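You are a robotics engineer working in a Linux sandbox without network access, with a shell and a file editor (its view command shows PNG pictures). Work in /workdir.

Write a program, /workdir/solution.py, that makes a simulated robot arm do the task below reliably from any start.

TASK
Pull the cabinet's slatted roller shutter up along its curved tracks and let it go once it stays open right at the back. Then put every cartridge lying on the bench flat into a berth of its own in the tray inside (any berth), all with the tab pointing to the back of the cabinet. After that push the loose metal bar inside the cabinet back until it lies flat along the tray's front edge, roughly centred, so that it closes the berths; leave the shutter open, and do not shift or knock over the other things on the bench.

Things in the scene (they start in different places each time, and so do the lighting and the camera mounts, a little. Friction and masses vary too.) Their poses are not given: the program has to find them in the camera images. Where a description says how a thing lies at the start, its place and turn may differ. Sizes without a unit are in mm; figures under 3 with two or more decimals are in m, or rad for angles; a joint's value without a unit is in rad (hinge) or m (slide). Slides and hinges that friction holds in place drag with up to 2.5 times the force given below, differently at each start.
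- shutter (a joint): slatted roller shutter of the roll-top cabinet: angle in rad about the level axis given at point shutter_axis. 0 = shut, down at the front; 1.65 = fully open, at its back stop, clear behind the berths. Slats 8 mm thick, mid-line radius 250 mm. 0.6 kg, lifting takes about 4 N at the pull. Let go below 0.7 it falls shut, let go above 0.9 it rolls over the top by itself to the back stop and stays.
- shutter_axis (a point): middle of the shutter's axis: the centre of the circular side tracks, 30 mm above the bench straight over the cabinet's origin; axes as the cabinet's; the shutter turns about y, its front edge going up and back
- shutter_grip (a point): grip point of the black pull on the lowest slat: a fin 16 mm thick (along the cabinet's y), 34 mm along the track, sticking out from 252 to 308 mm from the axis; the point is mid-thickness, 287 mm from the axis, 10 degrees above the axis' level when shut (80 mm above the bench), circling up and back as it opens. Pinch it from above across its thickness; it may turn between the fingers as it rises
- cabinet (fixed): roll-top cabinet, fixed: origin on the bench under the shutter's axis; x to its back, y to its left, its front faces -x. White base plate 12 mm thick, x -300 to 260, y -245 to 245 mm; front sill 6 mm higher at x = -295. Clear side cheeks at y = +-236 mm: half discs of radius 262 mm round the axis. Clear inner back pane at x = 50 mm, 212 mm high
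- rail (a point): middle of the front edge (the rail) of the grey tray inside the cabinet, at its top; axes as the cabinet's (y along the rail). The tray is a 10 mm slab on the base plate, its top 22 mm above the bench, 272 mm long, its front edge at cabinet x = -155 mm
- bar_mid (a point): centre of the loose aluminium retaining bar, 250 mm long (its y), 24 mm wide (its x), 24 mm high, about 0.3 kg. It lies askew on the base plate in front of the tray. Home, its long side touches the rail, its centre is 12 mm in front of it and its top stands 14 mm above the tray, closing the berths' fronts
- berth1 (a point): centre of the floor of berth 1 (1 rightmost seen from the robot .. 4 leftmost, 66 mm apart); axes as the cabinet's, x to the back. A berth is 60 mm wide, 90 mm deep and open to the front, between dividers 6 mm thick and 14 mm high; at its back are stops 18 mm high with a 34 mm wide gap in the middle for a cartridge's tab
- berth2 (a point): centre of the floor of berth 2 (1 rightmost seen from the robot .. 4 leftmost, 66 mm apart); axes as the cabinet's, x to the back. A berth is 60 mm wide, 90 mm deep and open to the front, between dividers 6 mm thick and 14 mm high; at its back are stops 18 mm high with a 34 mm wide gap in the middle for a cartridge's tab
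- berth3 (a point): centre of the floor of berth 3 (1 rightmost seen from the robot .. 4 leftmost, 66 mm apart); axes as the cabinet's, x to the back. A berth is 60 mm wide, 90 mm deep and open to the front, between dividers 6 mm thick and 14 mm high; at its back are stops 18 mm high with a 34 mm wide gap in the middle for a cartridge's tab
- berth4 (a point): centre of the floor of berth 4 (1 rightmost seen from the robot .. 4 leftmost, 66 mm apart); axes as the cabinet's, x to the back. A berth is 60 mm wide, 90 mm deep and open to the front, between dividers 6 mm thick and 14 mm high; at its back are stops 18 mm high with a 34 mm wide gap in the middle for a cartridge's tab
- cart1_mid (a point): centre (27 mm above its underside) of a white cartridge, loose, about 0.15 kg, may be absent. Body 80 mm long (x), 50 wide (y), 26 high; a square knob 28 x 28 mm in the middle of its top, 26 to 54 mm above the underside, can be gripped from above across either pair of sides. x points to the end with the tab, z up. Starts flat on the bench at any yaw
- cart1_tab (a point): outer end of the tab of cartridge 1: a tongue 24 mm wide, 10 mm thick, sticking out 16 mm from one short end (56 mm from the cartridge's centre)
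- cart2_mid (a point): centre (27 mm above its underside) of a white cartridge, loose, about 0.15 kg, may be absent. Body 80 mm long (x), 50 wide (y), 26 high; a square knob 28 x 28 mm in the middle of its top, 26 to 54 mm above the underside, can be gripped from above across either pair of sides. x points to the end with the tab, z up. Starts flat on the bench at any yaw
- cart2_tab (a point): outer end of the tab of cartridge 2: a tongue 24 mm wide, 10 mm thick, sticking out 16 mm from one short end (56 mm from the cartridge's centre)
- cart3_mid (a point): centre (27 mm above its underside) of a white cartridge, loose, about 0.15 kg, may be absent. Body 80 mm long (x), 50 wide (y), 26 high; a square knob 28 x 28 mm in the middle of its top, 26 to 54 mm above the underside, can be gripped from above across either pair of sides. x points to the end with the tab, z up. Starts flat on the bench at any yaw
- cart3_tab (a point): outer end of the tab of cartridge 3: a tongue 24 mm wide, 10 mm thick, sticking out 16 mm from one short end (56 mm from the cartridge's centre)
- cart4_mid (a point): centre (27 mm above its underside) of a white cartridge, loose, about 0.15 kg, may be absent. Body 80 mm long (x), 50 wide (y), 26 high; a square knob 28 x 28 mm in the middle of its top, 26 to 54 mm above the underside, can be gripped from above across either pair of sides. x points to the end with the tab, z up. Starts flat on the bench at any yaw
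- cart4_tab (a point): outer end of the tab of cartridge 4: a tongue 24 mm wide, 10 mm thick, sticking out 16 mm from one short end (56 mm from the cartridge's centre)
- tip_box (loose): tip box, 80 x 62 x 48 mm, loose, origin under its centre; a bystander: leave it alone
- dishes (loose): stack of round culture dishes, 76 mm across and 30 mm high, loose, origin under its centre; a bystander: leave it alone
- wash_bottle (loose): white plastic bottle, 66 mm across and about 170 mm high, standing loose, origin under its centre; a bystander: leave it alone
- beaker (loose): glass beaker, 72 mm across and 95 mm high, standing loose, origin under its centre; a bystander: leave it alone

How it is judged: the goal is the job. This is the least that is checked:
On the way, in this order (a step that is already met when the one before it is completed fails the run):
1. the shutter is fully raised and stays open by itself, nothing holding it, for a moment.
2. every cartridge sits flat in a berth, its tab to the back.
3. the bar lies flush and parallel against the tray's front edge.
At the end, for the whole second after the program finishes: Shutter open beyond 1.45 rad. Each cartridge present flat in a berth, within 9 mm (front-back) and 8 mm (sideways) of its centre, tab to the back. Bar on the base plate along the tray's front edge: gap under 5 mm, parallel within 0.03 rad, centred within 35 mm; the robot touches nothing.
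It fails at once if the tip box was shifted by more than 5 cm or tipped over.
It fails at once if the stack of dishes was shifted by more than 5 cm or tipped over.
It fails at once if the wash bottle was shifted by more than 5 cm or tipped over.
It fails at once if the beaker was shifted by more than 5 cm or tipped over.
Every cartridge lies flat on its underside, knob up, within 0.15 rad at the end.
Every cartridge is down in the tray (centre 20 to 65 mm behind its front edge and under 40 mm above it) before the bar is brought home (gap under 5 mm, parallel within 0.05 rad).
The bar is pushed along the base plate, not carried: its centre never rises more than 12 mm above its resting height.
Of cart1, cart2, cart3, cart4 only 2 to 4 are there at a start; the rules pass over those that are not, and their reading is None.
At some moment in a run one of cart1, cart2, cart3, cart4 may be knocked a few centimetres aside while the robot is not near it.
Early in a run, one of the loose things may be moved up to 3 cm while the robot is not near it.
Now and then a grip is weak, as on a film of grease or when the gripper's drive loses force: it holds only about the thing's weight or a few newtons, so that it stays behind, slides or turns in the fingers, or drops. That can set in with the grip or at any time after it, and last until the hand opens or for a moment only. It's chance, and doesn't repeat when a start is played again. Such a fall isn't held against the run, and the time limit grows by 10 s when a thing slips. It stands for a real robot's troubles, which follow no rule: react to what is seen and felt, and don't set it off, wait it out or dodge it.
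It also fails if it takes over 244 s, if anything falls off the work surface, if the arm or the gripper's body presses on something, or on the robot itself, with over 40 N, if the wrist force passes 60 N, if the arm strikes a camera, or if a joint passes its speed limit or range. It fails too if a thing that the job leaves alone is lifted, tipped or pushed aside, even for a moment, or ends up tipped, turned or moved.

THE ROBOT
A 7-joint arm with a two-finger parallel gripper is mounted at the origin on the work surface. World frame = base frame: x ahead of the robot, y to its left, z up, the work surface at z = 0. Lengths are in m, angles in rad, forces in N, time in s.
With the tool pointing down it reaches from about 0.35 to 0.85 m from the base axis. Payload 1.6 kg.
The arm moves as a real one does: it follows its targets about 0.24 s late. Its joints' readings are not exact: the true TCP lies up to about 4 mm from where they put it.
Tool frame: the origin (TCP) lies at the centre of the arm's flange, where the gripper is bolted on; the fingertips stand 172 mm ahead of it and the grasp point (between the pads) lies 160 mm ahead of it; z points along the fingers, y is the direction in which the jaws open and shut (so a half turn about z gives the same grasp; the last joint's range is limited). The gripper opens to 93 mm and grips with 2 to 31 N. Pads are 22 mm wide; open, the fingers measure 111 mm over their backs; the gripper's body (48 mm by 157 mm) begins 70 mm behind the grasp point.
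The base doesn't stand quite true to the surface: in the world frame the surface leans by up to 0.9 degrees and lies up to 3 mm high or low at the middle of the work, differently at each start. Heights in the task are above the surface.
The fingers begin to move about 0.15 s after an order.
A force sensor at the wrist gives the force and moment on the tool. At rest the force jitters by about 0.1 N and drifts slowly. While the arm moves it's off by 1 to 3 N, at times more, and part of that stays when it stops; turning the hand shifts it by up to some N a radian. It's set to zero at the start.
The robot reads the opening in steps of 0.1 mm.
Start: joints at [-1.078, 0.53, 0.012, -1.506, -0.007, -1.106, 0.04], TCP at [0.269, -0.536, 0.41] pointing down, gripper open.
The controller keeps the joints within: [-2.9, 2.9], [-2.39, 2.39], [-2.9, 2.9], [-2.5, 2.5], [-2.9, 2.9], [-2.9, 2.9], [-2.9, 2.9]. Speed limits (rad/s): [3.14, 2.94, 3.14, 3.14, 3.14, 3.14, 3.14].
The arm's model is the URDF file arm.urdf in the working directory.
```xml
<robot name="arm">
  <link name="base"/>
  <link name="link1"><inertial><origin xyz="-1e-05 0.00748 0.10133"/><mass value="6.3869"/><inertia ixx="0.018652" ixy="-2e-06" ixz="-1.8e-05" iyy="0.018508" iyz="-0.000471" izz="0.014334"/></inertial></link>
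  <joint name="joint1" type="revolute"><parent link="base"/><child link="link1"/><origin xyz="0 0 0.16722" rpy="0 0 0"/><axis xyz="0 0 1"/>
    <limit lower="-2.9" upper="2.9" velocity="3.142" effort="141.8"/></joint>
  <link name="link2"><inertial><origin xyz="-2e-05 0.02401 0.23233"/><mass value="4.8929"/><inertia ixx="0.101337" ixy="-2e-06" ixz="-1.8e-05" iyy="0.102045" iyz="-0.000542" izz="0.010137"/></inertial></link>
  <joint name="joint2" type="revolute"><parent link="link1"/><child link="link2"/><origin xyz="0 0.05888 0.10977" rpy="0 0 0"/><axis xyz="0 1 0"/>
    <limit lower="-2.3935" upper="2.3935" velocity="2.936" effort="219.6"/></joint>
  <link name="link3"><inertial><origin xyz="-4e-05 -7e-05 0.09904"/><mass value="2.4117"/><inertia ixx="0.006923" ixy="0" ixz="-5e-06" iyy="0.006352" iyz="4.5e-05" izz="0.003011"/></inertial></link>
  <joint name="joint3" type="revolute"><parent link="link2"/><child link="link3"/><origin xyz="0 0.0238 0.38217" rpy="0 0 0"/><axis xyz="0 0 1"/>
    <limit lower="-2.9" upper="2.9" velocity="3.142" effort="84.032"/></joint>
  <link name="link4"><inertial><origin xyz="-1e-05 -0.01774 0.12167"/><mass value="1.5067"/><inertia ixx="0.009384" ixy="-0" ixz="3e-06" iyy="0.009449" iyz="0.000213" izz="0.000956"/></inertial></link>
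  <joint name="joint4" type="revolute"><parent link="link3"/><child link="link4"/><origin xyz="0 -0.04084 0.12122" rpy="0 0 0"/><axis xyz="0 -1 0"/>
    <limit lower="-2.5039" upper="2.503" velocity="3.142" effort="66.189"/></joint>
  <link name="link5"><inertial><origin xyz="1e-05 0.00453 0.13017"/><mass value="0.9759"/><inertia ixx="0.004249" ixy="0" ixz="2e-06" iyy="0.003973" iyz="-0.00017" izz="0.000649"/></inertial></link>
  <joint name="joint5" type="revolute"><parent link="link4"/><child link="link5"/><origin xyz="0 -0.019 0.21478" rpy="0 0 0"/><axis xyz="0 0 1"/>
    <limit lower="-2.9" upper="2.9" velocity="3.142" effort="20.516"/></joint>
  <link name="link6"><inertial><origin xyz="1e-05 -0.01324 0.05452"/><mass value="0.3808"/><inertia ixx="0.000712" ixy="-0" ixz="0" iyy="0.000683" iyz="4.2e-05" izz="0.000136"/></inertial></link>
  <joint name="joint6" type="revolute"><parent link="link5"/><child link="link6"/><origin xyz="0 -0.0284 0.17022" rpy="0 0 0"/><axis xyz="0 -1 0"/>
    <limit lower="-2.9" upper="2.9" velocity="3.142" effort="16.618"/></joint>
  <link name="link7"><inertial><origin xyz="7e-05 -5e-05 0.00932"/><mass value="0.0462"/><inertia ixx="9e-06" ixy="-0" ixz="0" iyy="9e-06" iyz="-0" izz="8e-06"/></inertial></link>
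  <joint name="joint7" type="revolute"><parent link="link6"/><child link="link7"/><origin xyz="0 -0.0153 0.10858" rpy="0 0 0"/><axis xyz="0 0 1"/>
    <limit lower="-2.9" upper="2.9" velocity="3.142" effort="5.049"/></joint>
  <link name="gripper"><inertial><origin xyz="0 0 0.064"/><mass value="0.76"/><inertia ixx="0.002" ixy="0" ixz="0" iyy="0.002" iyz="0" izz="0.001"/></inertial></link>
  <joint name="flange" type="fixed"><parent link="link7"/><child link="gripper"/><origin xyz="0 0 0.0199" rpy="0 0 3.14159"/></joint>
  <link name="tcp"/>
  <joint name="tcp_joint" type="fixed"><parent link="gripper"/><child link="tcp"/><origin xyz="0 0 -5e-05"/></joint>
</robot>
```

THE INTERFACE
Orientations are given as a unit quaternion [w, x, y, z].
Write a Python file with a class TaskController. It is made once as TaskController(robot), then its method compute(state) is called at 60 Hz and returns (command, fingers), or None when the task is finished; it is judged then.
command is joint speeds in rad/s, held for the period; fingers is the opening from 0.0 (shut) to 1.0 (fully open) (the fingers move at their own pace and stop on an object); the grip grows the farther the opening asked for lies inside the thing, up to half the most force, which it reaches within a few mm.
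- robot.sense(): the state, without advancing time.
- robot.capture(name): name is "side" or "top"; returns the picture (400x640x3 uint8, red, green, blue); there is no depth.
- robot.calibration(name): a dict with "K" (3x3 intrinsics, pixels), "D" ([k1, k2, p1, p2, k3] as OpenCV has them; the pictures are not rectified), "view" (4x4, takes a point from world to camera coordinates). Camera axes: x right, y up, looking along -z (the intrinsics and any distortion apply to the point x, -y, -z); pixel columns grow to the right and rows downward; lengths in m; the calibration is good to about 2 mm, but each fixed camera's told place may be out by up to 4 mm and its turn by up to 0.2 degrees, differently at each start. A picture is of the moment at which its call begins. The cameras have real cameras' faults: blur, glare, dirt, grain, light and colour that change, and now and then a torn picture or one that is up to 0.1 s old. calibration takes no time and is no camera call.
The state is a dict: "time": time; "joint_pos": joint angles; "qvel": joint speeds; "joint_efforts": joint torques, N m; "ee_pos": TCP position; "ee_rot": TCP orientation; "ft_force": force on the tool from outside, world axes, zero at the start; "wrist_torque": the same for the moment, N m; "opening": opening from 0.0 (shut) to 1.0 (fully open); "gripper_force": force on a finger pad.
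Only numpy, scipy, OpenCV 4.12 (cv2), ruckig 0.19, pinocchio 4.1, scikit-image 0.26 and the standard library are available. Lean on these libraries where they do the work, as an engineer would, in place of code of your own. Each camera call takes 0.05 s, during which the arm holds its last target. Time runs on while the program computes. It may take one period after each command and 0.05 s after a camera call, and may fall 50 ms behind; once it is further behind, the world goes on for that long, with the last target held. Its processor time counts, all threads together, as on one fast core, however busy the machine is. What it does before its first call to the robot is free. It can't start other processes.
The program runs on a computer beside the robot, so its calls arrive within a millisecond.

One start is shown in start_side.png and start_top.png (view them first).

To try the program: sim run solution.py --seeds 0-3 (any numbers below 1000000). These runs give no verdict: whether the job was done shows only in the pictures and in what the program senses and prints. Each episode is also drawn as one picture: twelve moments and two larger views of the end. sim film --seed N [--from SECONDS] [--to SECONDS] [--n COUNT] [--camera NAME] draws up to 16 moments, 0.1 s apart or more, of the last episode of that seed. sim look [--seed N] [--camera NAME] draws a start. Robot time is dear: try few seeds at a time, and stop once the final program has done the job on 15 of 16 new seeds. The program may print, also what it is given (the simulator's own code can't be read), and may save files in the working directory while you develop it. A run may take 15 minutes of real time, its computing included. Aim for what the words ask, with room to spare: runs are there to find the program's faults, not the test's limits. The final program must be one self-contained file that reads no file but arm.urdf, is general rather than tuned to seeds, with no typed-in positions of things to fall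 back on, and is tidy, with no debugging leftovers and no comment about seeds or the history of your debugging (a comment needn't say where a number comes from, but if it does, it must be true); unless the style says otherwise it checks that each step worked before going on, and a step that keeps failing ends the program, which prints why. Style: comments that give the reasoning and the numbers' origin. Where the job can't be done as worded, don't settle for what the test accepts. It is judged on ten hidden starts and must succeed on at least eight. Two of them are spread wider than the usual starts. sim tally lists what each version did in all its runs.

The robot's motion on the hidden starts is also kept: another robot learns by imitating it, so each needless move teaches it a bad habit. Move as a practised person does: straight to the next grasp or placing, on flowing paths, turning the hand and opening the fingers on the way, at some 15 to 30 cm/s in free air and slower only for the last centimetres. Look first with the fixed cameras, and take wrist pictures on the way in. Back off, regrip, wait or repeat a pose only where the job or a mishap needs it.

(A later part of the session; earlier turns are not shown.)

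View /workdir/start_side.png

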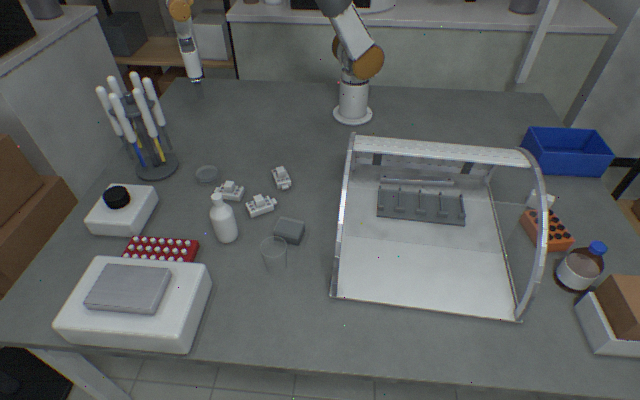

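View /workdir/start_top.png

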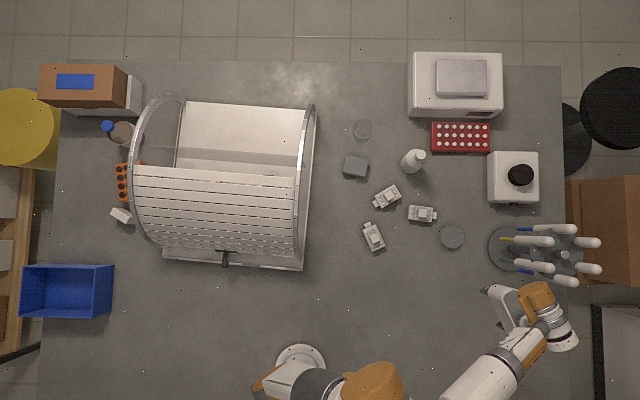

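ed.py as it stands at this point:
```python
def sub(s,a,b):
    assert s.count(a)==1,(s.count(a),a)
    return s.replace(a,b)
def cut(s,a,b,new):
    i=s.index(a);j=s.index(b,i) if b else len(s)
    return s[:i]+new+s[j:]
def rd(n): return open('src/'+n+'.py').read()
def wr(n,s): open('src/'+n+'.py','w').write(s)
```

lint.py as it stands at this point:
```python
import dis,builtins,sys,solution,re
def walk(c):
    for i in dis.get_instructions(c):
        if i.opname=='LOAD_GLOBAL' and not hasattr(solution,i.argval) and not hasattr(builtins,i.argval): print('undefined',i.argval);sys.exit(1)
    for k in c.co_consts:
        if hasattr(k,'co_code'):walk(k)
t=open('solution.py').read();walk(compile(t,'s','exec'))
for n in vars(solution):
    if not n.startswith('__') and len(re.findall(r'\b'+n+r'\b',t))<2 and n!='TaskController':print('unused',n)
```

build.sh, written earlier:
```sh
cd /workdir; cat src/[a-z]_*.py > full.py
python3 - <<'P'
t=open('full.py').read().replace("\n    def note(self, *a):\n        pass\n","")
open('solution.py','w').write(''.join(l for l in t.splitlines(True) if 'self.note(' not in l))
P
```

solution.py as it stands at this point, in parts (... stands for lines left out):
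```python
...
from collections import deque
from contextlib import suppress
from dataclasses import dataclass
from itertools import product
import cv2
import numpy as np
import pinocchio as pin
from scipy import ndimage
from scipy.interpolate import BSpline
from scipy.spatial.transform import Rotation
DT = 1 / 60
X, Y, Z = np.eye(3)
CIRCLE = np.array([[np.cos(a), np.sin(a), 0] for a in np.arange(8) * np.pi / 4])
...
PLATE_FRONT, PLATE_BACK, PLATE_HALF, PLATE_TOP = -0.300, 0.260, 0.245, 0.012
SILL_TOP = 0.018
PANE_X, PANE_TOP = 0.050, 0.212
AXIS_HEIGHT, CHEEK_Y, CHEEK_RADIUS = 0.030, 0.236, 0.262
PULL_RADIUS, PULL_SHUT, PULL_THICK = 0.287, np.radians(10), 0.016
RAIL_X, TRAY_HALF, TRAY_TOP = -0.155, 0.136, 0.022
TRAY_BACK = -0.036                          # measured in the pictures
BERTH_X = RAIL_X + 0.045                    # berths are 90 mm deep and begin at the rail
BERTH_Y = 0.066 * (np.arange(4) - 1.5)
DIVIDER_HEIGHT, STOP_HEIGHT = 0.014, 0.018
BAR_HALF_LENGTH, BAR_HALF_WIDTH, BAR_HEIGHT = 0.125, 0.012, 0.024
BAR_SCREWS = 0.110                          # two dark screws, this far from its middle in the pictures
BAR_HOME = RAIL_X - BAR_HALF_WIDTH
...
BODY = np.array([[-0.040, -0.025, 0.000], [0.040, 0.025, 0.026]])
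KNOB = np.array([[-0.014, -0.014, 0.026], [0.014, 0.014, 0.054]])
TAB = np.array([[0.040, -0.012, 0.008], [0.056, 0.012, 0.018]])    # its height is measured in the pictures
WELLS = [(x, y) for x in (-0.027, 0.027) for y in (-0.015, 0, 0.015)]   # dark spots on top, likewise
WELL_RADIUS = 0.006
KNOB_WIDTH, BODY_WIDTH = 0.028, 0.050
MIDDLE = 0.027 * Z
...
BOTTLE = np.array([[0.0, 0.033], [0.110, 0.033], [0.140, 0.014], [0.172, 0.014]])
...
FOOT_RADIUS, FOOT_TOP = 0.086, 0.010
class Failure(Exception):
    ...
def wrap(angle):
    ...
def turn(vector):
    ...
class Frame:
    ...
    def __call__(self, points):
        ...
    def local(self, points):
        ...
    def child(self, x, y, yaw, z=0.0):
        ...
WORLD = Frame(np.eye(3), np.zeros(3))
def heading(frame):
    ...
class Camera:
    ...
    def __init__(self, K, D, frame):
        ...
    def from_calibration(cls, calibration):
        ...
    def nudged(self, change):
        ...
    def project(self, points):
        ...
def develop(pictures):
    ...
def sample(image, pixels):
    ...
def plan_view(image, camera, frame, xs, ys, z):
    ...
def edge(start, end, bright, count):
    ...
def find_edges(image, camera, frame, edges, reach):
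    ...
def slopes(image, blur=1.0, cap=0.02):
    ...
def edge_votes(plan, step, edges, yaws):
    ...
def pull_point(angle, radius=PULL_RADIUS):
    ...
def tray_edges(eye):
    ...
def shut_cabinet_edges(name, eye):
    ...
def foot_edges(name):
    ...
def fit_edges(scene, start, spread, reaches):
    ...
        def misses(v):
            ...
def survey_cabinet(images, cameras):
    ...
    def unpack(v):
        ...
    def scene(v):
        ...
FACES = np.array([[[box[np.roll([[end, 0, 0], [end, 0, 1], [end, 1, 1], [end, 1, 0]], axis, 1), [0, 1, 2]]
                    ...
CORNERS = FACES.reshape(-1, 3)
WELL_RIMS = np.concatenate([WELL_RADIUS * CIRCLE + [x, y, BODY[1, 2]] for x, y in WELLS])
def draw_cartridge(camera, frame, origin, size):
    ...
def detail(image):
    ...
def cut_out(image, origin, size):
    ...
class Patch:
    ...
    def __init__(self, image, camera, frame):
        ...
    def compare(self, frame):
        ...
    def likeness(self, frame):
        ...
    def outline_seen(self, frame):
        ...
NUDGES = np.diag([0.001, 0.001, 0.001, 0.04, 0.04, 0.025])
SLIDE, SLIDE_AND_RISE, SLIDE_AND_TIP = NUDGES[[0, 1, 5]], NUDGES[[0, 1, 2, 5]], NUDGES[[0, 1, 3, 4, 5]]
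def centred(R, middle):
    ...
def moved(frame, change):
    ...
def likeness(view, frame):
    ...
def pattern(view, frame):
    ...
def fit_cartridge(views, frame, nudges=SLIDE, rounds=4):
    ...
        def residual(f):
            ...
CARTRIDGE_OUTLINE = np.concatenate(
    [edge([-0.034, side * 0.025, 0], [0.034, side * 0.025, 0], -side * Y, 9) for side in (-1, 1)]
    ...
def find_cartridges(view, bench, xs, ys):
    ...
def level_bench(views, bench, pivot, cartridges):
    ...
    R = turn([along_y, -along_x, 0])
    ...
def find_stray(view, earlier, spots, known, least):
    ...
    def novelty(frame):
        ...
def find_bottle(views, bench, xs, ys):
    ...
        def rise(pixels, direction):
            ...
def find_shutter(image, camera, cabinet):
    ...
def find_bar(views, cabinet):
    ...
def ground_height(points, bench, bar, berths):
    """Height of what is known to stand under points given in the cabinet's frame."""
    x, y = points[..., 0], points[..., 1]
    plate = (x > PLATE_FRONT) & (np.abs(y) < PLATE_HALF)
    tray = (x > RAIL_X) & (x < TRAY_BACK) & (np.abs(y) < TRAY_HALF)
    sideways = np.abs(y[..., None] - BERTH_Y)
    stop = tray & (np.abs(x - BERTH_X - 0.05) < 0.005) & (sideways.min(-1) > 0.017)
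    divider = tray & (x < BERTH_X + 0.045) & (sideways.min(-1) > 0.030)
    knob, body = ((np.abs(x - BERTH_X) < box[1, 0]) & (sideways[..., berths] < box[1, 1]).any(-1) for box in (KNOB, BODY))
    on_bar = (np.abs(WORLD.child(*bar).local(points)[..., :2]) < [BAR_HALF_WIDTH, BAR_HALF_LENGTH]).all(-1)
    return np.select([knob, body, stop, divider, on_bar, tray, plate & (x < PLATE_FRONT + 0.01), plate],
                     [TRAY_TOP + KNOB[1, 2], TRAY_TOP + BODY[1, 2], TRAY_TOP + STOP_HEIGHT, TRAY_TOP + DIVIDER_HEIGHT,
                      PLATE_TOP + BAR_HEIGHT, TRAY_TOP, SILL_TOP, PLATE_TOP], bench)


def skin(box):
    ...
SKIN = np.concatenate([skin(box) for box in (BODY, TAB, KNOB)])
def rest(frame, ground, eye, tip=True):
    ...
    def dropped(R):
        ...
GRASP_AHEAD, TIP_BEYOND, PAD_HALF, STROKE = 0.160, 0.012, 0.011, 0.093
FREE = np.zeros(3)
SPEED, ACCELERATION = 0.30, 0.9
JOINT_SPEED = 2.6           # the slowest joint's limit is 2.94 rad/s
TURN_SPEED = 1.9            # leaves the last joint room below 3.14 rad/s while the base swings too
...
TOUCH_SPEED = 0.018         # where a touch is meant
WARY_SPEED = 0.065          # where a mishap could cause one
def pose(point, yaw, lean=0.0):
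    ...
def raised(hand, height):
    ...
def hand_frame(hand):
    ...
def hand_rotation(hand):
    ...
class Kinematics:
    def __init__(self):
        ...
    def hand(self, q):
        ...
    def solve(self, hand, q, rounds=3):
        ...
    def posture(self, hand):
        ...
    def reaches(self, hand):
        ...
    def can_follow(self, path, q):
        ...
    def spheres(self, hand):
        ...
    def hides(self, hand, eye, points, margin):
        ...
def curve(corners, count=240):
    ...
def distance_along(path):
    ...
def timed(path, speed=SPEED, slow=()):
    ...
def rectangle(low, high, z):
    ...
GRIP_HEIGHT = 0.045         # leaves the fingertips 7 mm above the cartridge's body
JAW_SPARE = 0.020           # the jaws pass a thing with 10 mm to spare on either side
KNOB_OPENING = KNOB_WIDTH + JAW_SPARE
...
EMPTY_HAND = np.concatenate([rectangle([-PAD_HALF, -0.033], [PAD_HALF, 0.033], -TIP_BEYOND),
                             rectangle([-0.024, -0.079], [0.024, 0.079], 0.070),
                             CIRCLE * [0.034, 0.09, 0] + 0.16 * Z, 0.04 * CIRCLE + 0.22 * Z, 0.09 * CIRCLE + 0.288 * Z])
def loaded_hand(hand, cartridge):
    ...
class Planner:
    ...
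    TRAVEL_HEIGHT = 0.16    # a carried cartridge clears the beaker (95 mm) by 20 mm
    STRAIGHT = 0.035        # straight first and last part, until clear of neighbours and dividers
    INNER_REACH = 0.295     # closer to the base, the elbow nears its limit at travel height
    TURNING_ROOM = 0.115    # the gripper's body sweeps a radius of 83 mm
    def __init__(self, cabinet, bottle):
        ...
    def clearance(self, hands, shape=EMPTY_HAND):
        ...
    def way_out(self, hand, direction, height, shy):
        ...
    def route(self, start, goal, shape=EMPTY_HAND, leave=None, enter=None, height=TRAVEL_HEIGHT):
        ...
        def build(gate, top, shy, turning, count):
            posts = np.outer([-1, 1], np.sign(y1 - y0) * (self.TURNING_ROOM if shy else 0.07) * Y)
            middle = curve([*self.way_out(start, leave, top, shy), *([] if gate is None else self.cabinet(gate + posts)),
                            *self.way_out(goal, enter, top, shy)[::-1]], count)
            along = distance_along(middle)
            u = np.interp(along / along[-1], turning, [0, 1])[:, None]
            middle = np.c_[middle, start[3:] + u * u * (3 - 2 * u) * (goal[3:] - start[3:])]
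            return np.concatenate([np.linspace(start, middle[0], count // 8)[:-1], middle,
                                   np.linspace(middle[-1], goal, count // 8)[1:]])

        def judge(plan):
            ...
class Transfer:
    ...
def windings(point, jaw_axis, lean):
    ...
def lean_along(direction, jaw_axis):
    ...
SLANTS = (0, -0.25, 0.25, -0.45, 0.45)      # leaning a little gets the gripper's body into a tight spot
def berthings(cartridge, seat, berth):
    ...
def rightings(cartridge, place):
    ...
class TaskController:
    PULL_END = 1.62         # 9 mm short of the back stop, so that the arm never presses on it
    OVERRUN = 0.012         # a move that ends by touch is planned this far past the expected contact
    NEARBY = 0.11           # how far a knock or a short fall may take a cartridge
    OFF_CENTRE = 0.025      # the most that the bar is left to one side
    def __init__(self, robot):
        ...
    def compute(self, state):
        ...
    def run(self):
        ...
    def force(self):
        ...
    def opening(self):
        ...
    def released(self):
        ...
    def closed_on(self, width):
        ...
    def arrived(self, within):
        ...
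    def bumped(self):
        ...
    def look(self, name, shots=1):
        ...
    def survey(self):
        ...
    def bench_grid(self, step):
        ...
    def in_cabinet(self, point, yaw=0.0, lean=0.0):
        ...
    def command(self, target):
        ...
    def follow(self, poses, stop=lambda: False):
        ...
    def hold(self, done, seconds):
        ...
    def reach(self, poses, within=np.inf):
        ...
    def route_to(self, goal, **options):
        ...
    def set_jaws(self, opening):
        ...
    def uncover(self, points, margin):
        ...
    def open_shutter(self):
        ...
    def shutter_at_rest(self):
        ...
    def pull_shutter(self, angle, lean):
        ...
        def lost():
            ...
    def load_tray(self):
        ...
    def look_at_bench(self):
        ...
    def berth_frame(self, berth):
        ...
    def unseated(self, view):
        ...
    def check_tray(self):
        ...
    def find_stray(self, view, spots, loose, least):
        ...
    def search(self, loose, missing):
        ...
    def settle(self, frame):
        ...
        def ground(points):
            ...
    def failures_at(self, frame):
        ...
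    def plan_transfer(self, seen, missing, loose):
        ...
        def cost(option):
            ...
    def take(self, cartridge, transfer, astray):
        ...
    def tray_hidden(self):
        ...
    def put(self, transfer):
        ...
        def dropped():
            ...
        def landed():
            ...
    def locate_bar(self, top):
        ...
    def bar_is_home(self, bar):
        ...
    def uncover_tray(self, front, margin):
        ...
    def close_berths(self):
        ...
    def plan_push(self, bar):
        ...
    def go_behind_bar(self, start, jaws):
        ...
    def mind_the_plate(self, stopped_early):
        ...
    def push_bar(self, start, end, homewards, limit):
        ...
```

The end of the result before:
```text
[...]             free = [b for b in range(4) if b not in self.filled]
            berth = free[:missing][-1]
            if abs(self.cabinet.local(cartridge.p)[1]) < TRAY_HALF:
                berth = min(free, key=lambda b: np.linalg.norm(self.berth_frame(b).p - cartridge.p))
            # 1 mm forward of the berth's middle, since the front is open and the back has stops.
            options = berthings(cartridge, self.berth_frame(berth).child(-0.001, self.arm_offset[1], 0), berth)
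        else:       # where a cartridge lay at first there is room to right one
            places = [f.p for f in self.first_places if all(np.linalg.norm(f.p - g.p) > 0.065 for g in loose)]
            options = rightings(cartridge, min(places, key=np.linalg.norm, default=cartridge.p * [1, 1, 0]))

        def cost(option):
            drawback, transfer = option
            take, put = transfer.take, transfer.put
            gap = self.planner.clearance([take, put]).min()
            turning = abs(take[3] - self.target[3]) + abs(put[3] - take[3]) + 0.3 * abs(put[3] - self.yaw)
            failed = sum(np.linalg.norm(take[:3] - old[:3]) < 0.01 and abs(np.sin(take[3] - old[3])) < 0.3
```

```bash
cd /workdir; python3 - <<'E'
from ed import *
s=rd('d_things');s=sub(s,".any(-1) for box in (KNOB, BODY))",".any(-1)\n                  for box in (KNOB, BODY))");wr('d_things',s)
s=rd('e_motion')
s=sub(s,"""            middle = curve([*self.way_out(start, leave, top, shy), *([] if gate is None else self.cabinet(gate + posts)),
""","""            vias = [] if gate is None else self.cabinet(gate + posts)
            middle = curve([*self.way_out(start, leave, top, shy), *vias,
""");wr('e_motion',s)
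E
bash build.sh; python3 lint.py
cat > ends.py <<'E'
import re,sys,cv2,numpy as np
T=[]
for s,f in re.findall(r'seed (\d+) drawn, picture: (\S+)',open(sys.argv[1]).read()):
    im=cv2.imread(f);im=cv2.resize(im[-400:-110,70:490],None,fx=1.6,fy=1.6,interpolation=cv2.INTER_CUBIC);cv2.putText(im,s,(5,25),0,.9,(0,255,255),2);T.append(im)
while len(T)%3:T.append(T[0]*0)
cv2.imwrite('a.png',np.vstack([np.hstack(T[i:i+3]) for i in range(0,len(T),3)]))
E
sim run solution.py --seeds 1000-1007 > f1.log; grep -v 'drawn\|printed' f1.log | sed 's/(forces smoothed.*limit)//'; python3 ends.py f1.log
```

View /workdir/a.png

```text
seed 1000: ran (42.43 s, 0.61 s of it while the program computed)
  peaks : {'wrist_N': 14.01, 'joint_speed': 0.66}
    A cartridge slipped from the fingers.
    Done: 3 cartridges are berthed, the bar is home and the shutter is open.
seed 1001: ran (27.32 s, 0.32 s of it while the program computed)
  peaks : {'wrist_N': 20.75, 'joint_speed': 0.46}
    Done: 2 cartridges are berthed, the bar is home and the shutter is open.
seed 1002: ran (38.25 s, 0.4 s of it while the program computed)
  peaks : {'wrist_N': 22.39, 'joint_speed': 0.67}
    Done: 3 cartridges are berthed, the bar is home and the shutter is open.
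seed 1003: ran (29.97 s, 0.58 s of it while the program computed)
  peaks : {'wrist_N': 23.2, 'joint_speed': 0.54}
    The cartridge has moved.
    Done: 2 cartridges are berthed, the bar is home and the shutter is open.
seed 1004: ran (46.49 s, 0.71 s of it while the program computed)
  peaks : {'wrist_N': 21.98, 'joint_speed': 0.52}
    The cartridge has moved.
    Done: 4 cartridges are berthed, the bar is home and the shutter is open.
seed 1005: ran (45.43 s, 0.44 s of it while the program computed)
  peaks : {'wrist_N': 21.65, 'joint_speed': 0.72}
    Done: 4 cartridges are berthed, the bar is home and the shutter is open.
seed 1006: ran (40.53 s, 0.38 s of it while the program computed)
  peaks : {'wrist_N': 19.35, 'joint_speed': 0.44}
    Done: 3 cartridges are berthed, the bar is home and the shutter is open.
seed 1007: ran (38.44 s, 1.34 s of it while the program computed)
  peaks : {'wrist_N': 22.62, 'joint_speed': 0.41}
    A cartridge slipped from the fingers.
    The cartridge in berth 2 is not seated.
    The hand met something on its way.
    Done: 2 cartridges are berthed, the bar is home and the shutter is open.
8 run
```

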